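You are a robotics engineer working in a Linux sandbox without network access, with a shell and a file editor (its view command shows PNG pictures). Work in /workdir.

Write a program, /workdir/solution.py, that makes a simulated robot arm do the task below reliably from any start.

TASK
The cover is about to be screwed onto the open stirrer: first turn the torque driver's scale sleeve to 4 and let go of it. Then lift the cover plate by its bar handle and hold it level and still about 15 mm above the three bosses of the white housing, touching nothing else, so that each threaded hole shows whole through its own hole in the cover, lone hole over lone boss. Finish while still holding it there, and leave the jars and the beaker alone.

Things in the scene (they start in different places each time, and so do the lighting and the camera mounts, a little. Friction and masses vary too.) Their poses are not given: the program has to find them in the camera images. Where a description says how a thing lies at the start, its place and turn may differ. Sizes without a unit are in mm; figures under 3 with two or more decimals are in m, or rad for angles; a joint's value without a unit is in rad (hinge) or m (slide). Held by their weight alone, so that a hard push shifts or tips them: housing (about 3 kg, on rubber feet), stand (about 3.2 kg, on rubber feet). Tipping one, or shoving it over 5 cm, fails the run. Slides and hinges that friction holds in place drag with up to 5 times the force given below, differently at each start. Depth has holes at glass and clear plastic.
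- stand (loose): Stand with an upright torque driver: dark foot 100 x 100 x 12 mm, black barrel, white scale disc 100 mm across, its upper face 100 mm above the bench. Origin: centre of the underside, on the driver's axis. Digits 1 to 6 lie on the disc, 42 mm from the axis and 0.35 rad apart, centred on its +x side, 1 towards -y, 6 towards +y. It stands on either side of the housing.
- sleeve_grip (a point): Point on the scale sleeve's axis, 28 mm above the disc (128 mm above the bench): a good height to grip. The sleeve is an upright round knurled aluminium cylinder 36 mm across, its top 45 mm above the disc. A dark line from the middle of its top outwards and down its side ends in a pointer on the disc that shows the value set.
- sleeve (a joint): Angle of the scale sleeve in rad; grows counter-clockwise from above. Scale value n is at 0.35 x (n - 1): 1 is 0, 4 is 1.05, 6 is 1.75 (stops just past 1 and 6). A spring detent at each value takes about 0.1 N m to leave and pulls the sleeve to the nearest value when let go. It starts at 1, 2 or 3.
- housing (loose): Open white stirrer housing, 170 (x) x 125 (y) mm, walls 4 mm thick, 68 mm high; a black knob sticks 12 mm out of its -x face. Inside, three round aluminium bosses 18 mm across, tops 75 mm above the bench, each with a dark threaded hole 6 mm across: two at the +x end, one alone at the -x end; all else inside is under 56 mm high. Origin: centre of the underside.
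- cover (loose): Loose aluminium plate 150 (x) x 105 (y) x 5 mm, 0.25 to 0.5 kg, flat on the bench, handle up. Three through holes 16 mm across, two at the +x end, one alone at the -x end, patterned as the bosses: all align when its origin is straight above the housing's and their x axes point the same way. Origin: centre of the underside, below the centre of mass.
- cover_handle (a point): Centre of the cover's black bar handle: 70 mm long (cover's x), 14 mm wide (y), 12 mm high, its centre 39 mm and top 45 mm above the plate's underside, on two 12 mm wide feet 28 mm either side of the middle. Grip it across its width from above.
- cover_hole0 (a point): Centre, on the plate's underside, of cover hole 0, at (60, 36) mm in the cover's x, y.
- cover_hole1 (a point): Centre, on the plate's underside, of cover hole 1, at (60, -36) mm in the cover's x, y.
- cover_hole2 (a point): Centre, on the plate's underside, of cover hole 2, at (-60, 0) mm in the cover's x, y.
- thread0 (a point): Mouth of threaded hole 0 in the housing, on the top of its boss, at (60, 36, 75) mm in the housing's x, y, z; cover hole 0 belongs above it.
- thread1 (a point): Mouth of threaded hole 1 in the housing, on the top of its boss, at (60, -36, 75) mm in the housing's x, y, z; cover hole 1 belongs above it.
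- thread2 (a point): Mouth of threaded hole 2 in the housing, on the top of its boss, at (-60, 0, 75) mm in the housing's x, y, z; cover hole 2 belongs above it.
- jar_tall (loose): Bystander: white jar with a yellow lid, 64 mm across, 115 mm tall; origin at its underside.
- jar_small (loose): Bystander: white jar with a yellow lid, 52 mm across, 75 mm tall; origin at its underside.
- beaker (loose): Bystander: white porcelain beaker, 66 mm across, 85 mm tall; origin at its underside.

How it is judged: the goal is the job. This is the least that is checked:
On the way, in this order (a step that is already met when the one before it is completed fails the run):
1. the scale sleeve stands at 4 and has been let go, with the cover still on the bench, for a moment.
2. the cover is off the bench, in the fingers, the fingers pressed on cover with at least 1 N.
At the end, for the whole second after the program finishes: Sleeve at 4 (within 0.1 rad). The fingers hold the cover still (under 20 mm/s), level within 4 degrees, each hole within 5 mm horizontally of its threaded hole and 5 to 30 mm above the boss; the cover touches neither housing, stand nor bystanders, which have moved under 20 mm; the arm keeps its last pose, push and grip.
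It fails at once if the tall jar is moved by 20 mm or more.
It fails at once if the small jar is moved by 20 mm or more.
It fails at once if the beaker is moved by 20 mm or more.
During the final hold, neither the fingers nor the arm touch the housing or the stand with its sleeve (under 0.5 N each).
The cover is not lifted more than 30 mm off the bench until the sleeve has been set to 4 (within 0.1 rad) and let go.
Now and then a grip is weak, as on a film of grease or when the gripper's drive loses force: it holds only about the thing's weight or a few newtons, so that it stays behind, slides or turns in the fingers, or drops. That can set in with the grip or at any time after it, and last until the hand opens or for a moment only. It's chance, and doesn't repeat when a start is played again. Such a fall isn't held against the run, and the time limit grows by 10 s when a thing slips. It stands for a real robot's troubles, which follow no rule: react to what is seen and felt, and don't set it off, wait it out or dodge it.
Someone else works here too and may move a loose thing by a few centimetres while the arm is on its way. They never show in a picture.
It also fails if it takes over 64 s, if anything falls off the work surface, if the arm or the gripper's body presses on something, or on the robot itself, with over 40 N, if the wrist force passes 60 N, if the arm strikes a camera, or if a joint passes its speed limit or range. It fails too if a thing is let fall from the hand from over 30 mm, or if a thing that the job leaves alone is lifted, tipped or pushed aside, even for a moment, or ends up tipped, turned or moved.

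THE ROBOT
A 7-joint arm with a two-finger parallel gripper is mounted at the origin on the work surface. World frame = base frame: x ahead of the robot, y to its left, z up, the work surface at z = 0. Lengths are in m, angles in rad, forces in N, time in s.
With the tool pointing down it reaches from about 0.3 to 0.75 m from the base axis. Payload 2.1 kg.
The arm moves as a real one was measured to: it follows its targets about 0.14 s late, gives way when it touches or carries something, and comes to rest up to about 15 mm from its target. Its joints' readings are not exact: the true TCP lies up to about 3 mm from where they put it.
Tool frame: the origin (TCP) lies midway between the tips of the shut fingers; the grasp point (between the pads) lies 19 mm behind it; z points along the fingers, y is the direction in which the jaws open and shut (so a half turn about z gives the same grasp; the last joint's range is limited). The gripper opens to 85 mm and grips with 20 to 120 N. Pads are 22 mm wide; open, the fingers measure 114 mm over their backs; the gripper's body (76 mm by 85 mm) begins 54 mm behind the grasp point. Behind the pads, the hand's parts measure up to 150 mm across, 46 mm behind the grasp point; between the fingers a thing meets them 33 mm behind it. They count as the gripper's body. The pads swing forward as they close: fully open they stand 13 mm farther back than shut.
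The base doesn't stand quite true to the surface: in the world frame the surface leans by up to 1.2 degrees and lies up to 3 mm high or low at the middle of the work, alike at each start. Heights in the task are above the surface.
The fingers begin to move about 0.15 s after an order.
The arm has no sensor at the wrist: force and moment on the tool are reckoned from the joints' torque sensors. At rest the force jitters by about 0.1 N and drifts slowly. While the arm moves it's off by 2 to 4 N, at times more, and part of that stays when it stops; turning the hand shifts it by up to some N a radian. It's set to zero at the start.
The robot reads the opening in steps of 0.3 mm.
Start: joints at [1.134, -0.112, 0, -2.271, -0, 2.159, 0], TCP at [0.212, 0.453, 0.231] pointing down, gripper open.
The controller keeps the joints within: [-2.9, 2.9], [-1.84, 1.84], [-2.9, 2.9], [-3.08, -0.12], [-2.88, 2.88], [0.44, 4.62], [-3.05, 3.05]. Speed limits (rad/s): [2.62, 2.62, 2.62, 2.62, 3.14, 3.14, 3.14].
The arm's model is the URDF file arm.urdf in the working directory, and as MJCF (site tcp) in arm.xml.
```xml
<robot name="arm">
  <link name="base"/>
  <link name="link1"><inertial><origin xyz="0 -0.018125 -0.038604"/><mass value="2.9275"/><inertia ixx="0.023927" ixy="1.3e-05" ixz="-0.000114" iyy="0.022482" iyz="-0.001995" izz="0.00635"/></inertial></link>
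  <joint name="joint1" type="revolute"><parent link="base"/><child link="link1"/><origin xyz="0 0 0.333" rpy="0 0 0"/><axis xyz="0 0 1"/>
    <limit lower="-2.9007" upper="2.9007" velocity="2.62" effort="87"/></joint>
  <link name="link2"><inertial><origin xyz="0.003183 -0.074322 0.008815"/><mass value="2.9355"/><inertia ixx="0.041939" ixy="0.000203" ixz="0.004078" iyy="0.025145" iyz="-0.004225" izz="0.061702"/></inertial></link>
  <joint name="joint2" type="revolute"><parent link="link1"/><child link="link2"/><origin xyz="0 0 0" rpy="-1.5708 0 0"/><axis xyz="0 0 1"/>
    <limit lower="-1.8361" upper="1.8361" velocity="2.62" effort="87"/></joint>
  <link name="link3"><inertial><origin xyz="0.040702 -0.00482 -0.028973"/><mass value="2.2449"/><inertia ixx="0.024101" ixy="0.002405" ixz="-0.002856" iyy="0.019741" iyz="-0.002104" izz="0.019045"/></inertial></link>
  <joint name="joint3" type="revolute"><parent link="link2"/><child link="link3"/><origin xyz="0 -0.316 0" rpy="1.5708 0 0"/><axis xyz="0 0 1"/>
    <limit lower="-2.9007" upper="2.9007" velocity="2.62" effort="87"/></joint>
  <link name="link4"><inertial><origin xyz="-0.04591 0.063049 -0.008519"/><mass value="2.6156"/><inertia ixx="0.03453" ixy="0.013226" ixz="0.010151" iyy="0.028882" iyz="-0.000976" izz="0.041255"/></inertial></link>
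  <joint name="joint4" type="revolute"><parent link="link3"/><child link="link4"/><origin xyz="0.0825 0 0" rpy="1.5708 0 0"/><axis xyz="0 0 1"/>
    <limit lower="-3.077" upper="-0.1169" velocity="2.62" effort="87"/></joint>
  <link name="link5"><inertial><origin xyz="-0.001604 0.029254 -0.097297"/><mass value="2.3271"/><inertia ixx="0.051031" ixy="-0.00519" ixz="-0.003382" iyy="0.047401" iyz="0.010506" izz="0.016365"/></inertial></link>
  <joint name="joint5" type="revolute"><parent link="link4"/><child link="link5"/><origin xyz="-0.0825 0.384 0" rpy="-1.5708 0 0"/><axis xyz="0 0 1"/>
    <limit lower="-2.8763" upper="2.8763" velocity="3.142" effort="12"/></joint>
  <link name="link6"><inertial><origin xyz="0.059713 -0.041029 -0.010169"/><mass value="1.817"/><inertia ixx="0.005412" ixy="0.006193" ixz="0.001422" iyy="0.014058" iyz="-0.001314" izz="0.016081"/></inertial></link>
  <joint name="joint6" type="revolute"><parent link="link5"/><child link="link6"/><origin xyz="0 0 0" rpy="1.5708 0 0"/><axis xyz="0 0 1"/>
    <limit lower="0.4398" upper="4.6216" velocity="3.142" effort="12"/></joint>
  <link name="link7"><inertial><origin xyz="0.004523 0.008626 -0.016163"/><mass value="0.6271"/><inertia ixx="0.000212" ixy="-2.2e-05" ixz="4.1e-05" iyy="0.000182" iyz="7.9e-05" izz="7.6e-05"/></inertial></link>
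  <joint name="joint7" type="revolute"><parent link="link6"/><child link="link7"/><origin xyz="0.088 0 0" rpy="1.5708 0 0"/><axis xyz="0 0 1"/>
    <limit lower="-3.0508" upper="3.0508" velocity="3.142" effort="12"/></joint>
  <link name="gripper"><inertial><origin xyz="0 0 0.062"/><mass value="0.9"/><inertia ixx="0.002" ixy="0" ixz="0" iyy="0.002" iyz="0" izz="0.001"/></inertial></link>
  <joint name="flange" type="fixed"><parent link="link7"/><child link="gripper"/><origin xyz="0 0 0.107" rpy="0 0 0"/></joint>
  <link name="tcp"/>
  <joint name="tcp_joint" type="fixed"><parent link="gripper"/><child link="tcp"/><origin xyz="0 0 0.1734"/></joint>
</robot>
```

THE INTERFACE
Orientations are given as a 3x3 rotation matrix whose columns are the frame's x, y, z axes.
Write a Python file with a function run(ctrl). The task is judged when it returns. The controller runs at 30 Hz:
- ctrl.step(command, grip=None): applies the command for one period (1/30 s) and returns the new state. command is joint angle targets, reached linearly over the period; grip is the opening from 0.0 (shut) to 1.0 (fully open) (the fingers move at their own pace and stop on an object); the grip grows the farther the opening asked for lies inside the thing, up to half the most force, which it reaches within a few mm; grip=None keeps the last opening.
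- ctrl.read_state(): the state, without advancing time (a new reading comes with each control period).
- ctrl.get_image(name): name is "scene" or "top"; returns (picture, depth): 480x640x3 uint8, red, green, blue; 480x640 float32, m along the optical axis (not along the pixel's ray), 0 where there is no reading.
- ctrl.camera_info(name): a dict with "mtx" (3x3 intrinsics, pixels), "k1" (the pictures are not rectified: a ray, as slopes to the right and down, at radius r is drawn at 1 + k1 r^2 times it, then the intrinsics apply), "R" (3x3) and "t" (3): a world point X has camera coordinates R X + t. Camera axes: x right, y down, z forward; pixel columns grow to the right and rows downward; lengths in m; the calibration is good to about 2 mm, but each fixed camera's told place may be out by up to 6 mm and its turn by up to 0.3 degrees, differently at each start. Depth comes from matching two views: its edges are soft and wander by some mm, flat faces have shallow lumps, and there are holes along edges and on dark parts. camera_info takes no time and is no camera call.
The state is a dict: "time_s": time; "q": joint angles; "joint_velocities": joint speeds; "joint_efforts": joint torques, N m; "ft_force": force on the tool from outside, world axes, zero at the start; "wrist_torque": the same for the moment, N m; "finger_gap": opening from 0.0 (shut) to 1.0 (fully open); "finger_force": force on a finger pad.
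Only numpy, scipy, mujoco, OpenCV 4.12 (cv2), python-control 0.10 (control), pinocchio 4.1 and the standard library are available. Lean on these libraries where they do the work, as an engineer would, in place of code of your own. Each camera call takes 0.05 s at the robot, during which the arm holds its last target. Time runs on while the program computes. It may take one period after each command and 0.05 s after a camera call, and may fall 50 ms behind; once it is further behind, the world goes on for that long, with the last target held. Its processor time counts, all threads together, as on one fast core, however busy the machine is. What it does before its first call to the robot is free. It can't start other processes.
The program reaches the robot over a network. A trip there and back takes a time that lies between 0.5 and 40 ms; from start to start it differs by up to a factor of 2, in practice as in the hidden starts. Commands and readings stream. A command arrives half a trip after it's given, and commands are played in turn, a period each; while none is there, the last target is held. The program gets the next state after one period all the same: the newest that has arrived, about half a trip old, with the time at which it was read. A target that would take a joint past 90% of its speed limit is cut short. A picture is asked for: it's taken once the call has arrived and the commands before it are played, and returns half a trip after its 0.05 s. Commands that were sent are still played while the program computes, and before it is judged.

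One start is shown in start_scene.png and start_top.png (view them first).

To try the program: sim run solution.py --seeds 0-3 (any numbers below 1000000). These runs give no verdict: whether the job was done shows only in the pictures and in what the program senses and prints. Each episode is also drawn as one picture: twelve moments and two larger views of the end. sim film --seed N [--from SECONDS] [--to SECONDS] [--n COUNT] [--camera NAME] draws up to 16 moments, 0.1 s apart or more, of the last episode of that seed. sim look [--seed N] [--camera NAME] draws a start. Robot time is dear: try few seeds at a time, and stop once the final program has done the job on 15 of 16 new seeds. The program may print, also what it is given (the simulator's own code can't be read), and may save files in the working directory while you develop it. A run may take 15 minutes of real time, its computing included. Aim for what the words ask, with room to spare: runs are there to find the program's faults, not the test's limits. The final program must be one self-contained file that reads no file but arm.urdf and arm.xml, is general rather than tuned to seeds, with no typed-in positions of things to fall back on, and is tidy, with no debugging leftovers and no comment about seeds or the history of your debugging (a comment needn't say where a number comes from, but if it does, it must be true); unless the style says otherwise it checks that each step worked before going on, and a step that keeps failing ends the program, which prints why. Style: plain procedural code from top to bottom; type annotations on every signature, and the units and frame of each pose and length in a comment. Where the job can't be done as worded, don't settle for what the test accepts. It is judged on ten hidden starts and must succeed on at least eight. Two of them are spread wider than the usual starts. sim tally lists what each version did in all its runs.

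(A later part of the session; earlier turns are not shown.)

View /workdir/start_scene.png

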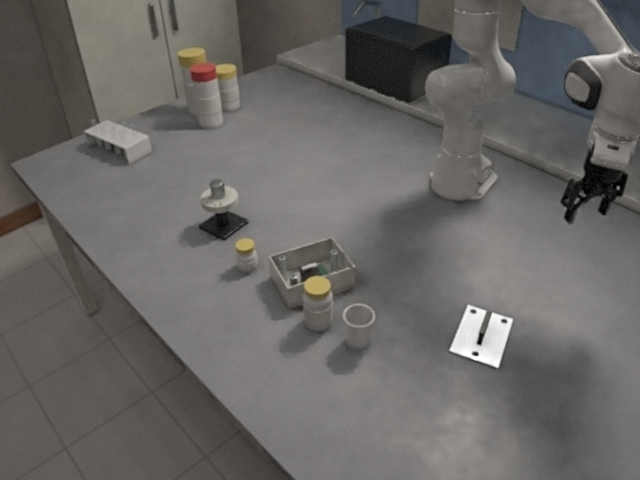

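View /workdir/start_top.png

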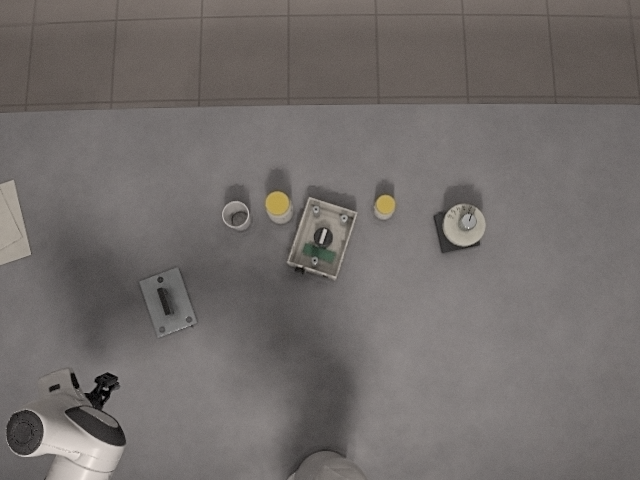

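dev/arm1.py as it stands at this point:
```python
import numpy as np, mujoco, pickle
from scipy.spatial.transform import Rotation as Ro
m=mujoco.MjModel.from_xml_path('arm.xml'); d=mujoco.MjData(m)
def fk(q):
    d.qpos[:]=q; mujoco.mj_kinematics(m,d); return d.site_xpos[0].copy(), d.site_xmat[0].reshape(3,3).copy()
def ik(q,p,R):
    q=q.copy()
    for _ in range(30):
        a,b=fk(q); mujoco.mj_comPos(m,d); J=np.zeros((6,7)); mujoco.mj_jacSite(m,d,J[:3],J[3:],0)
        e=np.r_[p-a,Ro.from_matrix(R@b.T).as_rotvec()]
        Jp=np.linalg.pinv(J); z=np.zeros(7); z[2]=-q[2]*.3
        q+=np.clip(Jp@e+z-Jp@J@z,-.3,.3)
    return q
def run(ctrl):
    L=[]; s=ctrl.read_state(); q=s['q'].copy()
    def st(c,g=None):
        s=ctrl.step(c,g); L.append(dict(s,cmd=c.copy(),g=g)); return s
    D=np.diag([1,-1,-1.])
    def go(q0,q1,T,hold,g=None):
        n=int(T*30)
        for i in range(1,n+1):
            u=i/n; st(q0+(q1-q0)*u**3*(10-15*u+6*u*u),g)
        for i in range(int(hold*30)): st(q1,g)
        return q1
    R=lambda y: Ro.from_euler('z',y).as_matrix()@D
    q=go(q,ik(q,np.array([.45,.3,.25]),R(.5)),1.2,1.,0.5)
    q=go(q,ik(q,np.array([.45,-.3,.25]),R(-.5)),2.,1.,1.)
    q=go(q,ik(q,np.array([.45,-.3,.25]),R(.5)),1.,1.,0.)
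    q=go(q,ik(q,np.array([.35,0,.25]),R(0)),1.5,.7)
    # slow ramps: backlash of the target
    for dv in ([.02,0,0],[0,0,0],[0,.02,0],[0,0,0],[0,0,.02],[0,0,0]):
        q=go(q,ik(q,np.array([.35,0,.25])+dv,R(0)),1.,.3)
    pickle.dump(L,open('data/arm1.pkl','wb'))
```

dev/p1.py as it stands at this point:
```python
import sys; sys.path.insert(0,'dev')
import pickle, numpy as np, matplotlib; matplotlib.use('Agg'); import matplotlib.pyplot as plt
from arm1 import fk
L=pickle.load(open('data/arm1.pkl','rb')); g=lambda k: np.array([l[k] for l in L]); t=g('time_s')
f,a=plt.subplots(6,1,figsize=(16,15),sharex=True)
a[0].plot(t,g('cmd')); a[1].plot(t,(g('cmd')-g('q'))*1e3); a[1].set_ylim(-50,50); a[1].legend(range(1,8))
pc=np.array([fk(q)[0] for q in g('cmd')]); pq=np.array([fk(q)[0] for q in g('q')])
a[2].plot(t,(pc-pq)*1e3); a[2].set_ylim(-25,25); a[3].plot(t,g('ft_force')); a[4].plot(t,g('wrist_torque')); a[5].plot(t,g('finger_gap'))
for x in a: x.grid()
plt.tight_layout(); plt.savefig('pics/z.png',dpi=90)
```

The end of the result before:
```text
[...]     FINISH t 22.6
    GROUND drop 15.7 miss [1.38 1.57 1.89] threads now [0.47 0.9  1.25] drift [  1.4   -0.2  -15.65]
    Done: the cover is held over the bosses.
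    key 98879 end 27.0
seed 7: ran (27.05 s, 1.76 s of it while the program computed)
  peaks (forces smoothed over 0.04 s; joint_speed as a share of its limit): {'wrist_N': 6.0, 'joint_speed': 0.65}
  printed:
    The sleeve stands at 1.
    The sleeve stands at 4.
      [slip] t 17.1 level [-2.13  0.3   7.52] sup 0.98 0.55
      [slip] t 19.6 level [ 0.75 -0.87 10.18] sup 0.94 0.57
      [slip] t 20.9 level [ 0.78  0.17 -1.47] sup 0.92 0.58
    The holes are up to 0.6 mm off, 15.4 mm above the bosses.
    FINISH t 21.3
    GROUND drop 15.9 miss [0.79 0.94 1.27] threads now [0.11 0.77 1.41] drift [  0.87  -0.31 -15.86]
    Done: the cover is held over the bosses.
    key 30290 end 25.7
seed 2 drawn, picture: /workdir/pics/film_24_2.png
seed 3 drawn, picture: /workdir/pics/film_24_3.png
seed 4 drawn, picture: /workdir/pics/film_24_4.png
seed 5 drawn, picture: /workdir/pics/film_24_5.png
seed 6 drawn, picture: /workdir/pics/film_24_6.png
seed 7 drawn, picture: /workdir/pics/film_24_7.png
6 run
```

```bash
cd /workdir; (cat solution.py; echo GROUND=False; cat dev/check.py dev/harness.py) > dev/x2.py; sim run dev/x2.py --seeds 8-15 | grep -v drawn
```

View /workdir/pics/film_24_3.png

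```text
seed 8: ran (25.96 s, 1.9 s of it while the program computed)
  peaks (forces smoothed over 0.04 s; joint_speed as a share of its limit): {'wrist_N': 9.28, 'joint_speed': 0.63}; upsets: ['stand was moved 16 mm at 2.8 s']
  printed:
    The sleeve stands at 2.
    Sleeve, try 1: the stand has been moved.
    The sleeve stands at 2.
    The sleeve stands at 4.
      [slip] t 21.3 level [ 0.95 -3.87  5.92] sup 0.97 0.59
      [slip] t 22.9 level [-1.48 -1.08  0.25] sup 0.88 0.47
      [slip] t 24.2 level [-0.94 -0.78  7.6 ] sup 0.96 0.46
    The holes are up to 1.2 mm off, 15.4 mm above the bosses.
    FINISH t 24.6
    Done: the cover is held over the bosses.
    key 36646 end 24.6
seed 9: stopped at 50.97 s: the program stopped with an error, or used up its computing time (50.97 s, 2.5 s of it while the program computed)
  peaks (forces smoothed over 0.04 s; joint_speed as a share of its limit): {'wrist_N': 11.83, 'joint_speed': 0.65}; upsets: ['stand was moved 22 mm at 1.7 s']
  printed:
    Traceback (most recent call last):
      File "/workdir/dev/x2.py", line 1020, in run
        _pk.dump(dict(log=t.log,ims=t.ims,info=t.info,notes=globals().get('_notes')),open(f'data/run_{key}.pkl','wb'))
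        ~~~~~~~~^^^^^^^^^^^^^^^^^^^^^^^^^^^^^^^^^^^^^^^^^^^^^^^^^^^^^^^^^^^^^^^^^^^^^^^^^^^^^^^^^^^^^^^^^^^^^^^^^^^^^^
    OSError: [Errno 27] File too large
    The sleeve stands at 3.
    Sleeve, try 1: the stand has been moved.
    The sleeve stands at 3.
    The sleeve stands at 4.
      [slip!] t 23.1 [ 4.76  3.22 -6.81 -5.51 41.41  2.63]
    Cover, try 1: the cover has slipped in the fingers.
      [slip] t 46.4 level [ 7.31  4.36 -4.09] sup 0.97 0.60
      [slip] t 48.0 level [1.22 0.39 2.5 ] sup 0.98 0.61
      [slip] t 49.4 level [1.19 0.54 1.63] sup 0.82 0.56
    The holes are up to 1.6 mm off, 15.2 mm above the bosses.
      [slip] t 50.6 level [-1.43  0.82 -7.89] sup 0.84 0.56
    The holes are up to 0.2 mm off, 14.4 mm above the bosses.
    FINISH t 51.0
    Done: the cover is held over the bosses.
    key 50743 end 51.0
seed 10: ran (21.8 s, 1.8 s of it while the program computed)
  peaks (forces smoothed over 0.04 s; joint_speed as a share of its limit): {'wrist_N': 5.49, 'joint_speed': 0.61}
  printed:
    The sleeve stands at 2.
    The sleeve stands at 4.
      [slip] t 17.1 level [-1.32  0.1  -5.19] sup 0.91 0.61
      [slip] t 18.7 level [-0.21  0.71 -4.59] sup 0.92 0.59
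      [slip] t 20.0 level [  0.39   1.48 -16.6 ] sup 0.87 0.56
    The holes are up to 0.7 mm off, 15.3 mm above the bosses.
    FINISH t 20.4
    Done: the cover is held over the bosses.
    key 27739 end 20.4
seed 11: ran (54.2 s, 1.86 s of it while the program computed)
  peaks (forces smoothed over 0.04 s; joint_speed as a share of its limit): {'wrist_N': 4.63, 'joint_speed': 0.65}
  printed:
    The sleeve stands at 1.
    The sleeve stands at 4.
      [slip] t 48.0 level [-9.17 -1.81 12.69] sup 0.89 0.52
      [slip] t 50.4 level [-0.16 -1.17  3.73] sup 0.93 0.72
      [slip] t 52.4 level [-0.14 -1.24  6.09] sup 0.85 0.65
    The holes are up to 0.7 mm off, 14.3 mm above the bosses.
    FINISH t 52.8
    Done: the cover is held over the bosses.
    key 14545 end 52.8
seed 12: ran (26.36 s, 1.89 s of it while the program computed)
  peaks (forces smoothed over 0.04 s; joint_speed as a share of its limit): {'wrist_N': 6.53, 'joint_speed': 0.52}
  printed:
    The sleeve stands at 2.
    The sleeve stands at 4.
      [slip] t 19.9 level [ 7.19 -1.37 -3.03] sup 0.99 0.71
      [slip] t 21.8 level [-1.57  0.51 -3.91] sup 0.76 0.70
      [slip] t 23.8 level [-1.15  0.86 -4.29] sup 0.93 0.79
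    The holes are up to 1.9 mm off, 15.6 mm above the bosses.
      [slip] t 24.7 level [ 0.23  1.26 -7.35] sup 0.79 0.78
    The holes are up to 0.3 mm off, 15.4 mm above the bosses.
    FINISH t 25.0
    Done: the cover is held over the bosses.
    key 53844 end 25.0
seed 13: ran (32.96 s, 2.11 s of it while the program computed)
  peaks (forces smoothed over 0.04 s; joint_speed as a share of its limit): {'wrist_N': 8.38, 'joint_speed': 0.63}; upsets: ['stand was moved 32 mm at 1.6 s']
  printed:
    The sleeve stands at 3.
    Sleeve, try 1: the stand has been moved.
    The sleeve stands at 3.
    The sleeve stands at 4.
      [slip] t 26.0 level [ 1.03 -1.53  5.68] sup 0.94 0.50
      [slip] t 28.2 level [1.16 1.56 1.05] sup 0.95 0.58
      [slip] t 29.7 level [ 1.33  2.14 -2.99] sup 0.95 0.63
    The holes are up to 2.6 mm off, 15.8 mm above the bosses.
      [slip] t 31.3 level [-0.75  0.14 -0.01] sup 0.95 0.61
    The holes are up to 1.3 mm off, 14.8 mm above the bosses.
    FINISH t 31.6
    Done: the cover is held over the bosses.
    key 37079 end 31.6
seed 14: ran (40.73 s, 2.05 s of it while the program computed)
  peaks (forces smoothed over 0.04 s; joint_speed as a share of its limit): {'wrist_N': 7.9, 'joint_speed': 0.65}
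  printed:
    The sleeve stands at 1.
    The sleeve stands at 4.
    Cover, try 1: the grip on the cover gave out.
      [slip] t 35.8 level [-2.02  3.73  5.04] sup 0.95 0.62
      [slip] t 37.7 level [-0.46  1.02 -2.64] sup 0.92 0.59
      [slip] t 39.0 level [-0.74  0.93  2.63] sup 0.84 0.61
    The holes are up to 0.7 mm off, 15.1 mm above the bosses.
    FINISH t 39.4
    Done: the cover is held over the bosses.
    key 33132 end 39.4
seed 15: stopped at 40.79 s: the program stopped with an error, or used up its computing time (40.79 s, 2.23 s of it while the program computed)
  peaks (forces smoothed over 0.04 s; joint_speed as a share of its limit): {'wrist_N': 5.43, 'joint_speed': 0.55}
  printed:
    Traceback (most recent call last):
      File "/workdir/dev/x2.py", line 1020, in run
        _pk.dump(dict(log=t.log,ims=t.ims,info=t.info,notes=globals().get('_notes')),open(f'data/run_{key}.pkl','wb'))
        ~~~~~~~~^^^^^^^^^^^^^^^^^^^^^^^^^^^^^^^^^^^^^^^^^^^^^^^^^^^^^^^^^^^^^^^^^^^^^^^^^^^^^^^^^^^^^^^^^^^^^^^^^^^^^^
    OSError: [Errno 27] File too large
    The sleeve stands at 3.
    The sleeve stands at 4.
    Cover, try 1: the grip on the cover gave out.
    Cover, try 2: the fingers have no firm grip on the cover's handle.
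      [slip] t 36.5 level [-0.03  1.37  4.49] sup 1.00 0.74
      [slip] t 38.6 level [ 1.33  0.52 -5.93] sup 0.89 0.65
      [slip] t 40.4 level [  1.45   0.63 -15.17] sup 0.79 0.65
    The holes are up to 0.5 mm off, 15.9 mm above the bosses.
    FINISH t 40.8
    Done: the cover is held over the bosses.
    key 19962 end 40.8
8 run
```

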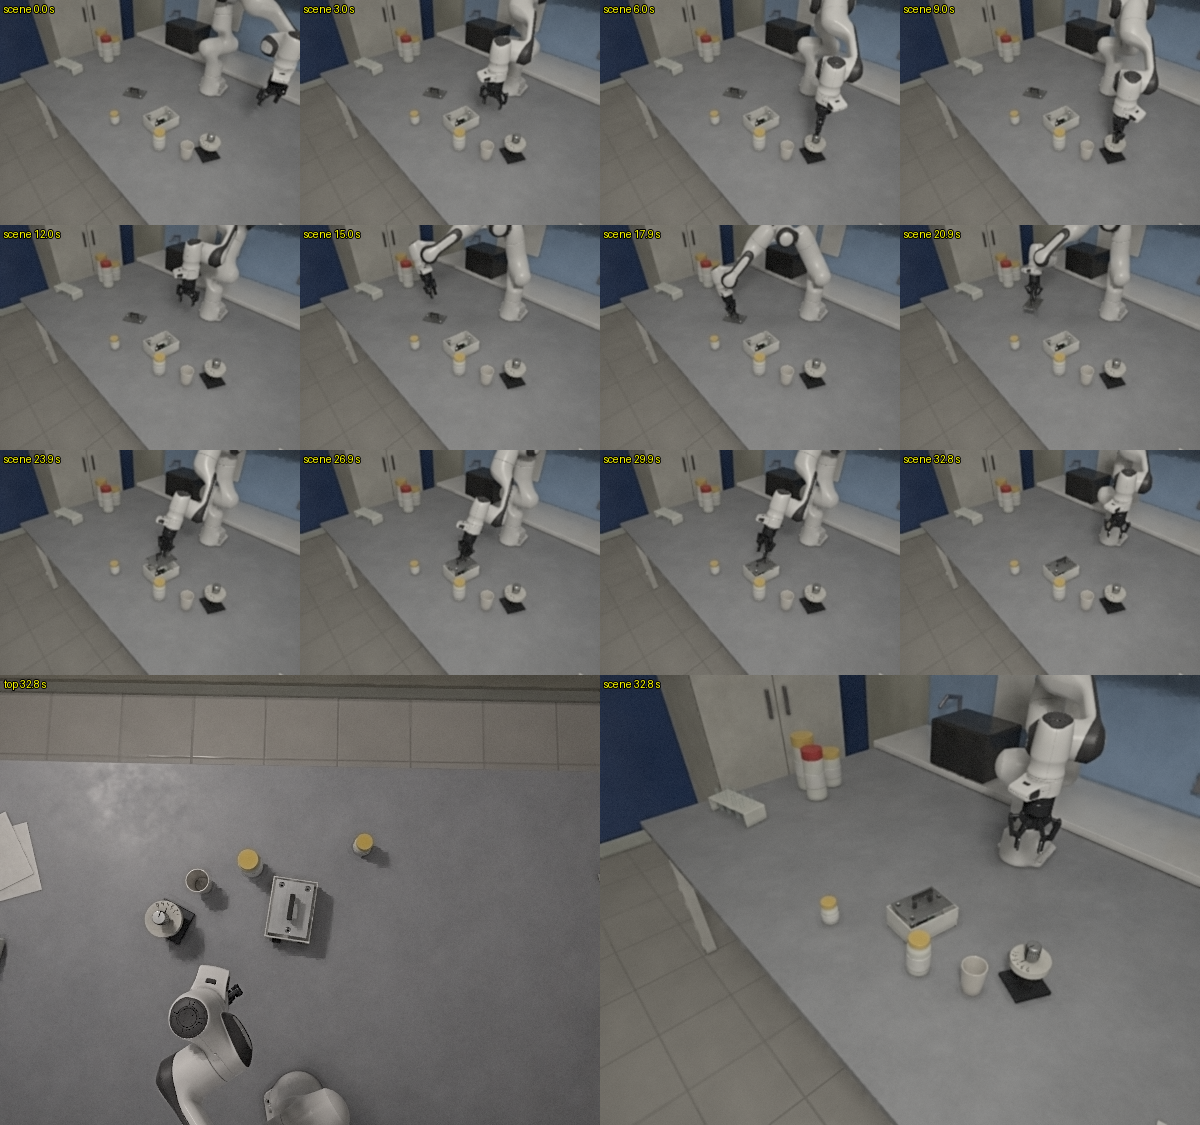

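```bash
cd /workdir; cat > dev/p2.py <<'E'
import sys; sys.path.insert(0,'dev')
import pickle, numpy as np, matplotlib; matplotlib.use('Agg'); import matplotlib.pyplot as plt
from arm1 import fk
keys=sys.argv[1:]; f,A=plt.subplots(5,len(keys),figsize=(10*len(keys),13),sharex='col',squeeze=False)
for a,k in zip(A.T,keys):
  L=pickle.load(open(f'data/run_{k}.pkl','rb'))['log']; g=lambda k: np.array([l[k] for l in L]); t=g('time_s')
  a[0].plot(t,g('q')); a[0].legend(range(1,8)); a[1].plot(t,[fk(q)[0] for q in g('q')]); a[2].plot(t,g('ft_force')); a[3].plot(t,g('finger_gap')*85); a[4].plot(t,g('finger_force'))
  for x in a: x.grid()
plt.tight_layout(); plt.savefig('pics/z.png',dpi=90)
E
python3 dev/p2.py 14545 33132; sim film --seed 9 --from 17 --to 32 --n 16; sim film --seed 15 --from 12 --to 27 --n 16
```

View /workdir/pics/z.png

```text
picture: /workdir/pics/part_0_9.png
picture: /workdir/pics/part_1_15.png
```

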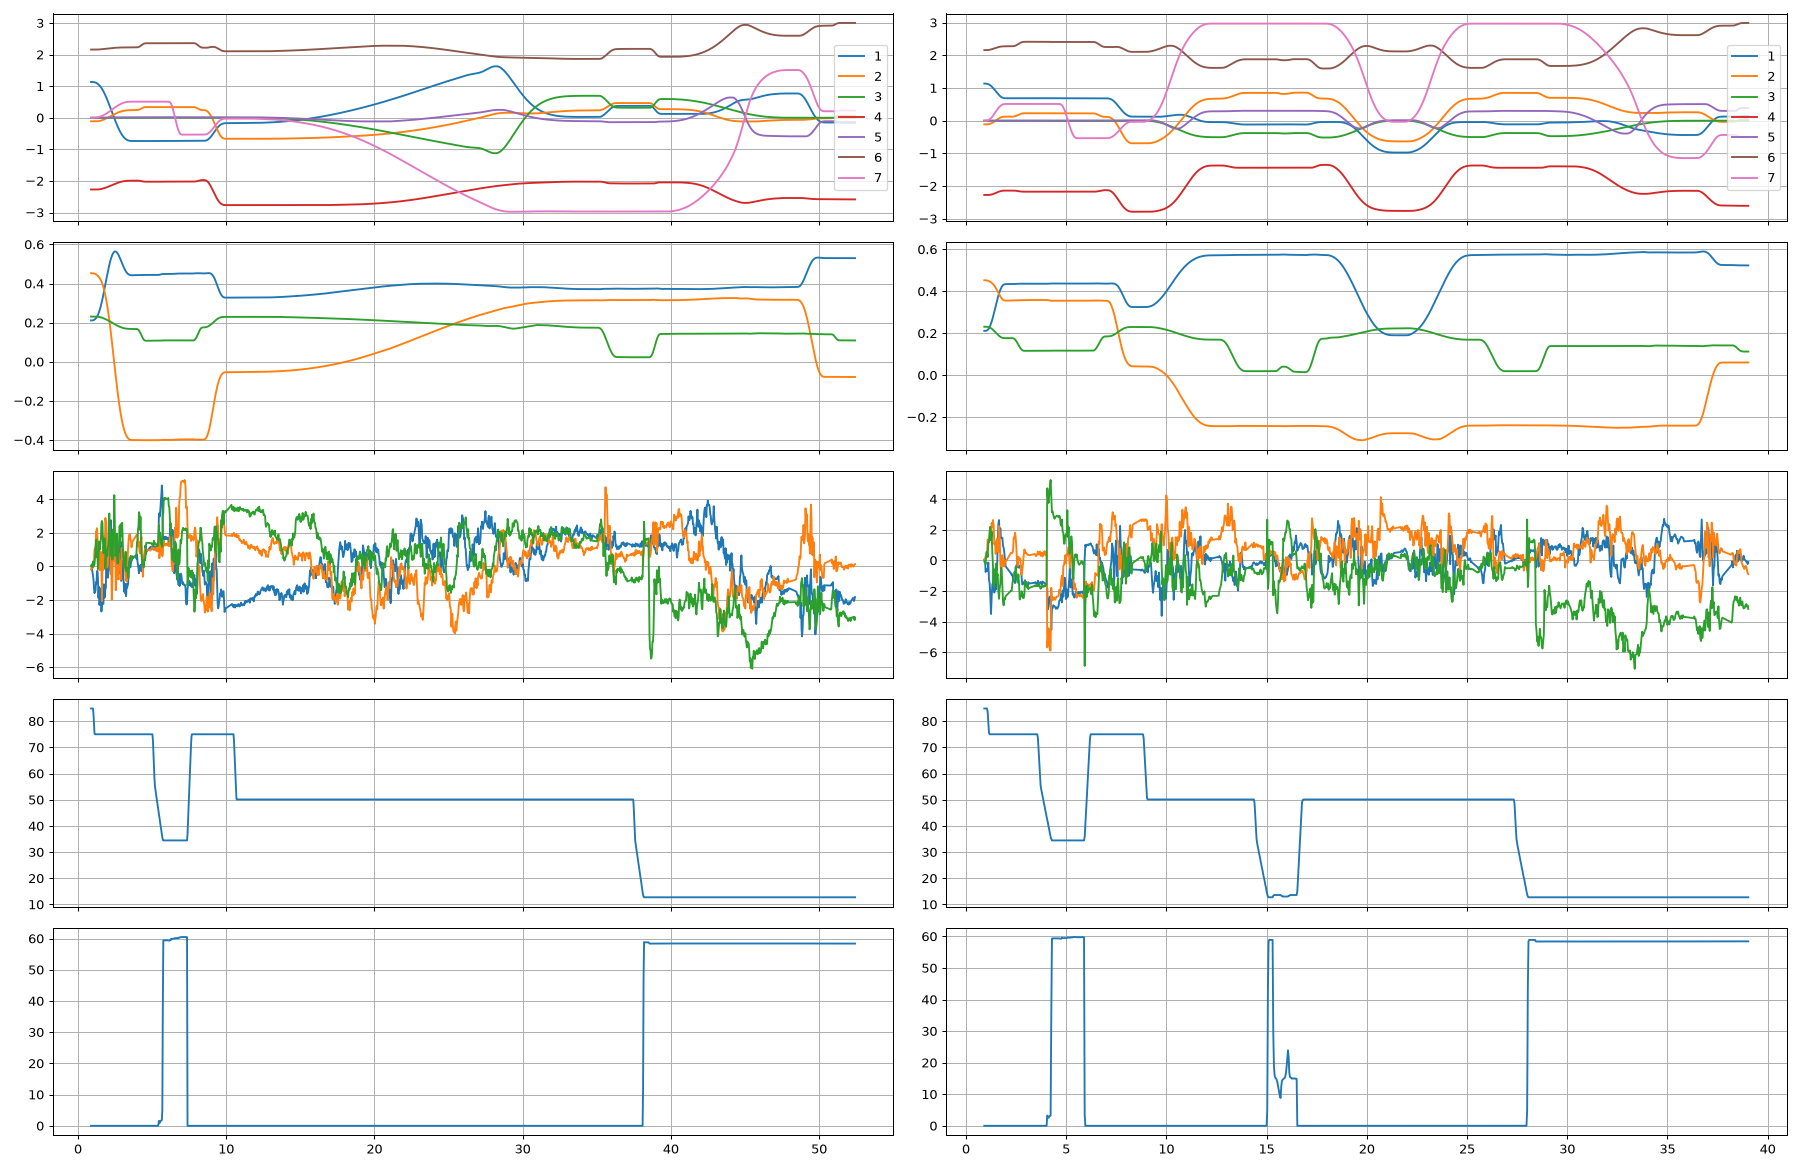

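View /workdir/pics/part_0_9.png

View /workdir/pics/part_1_15.png

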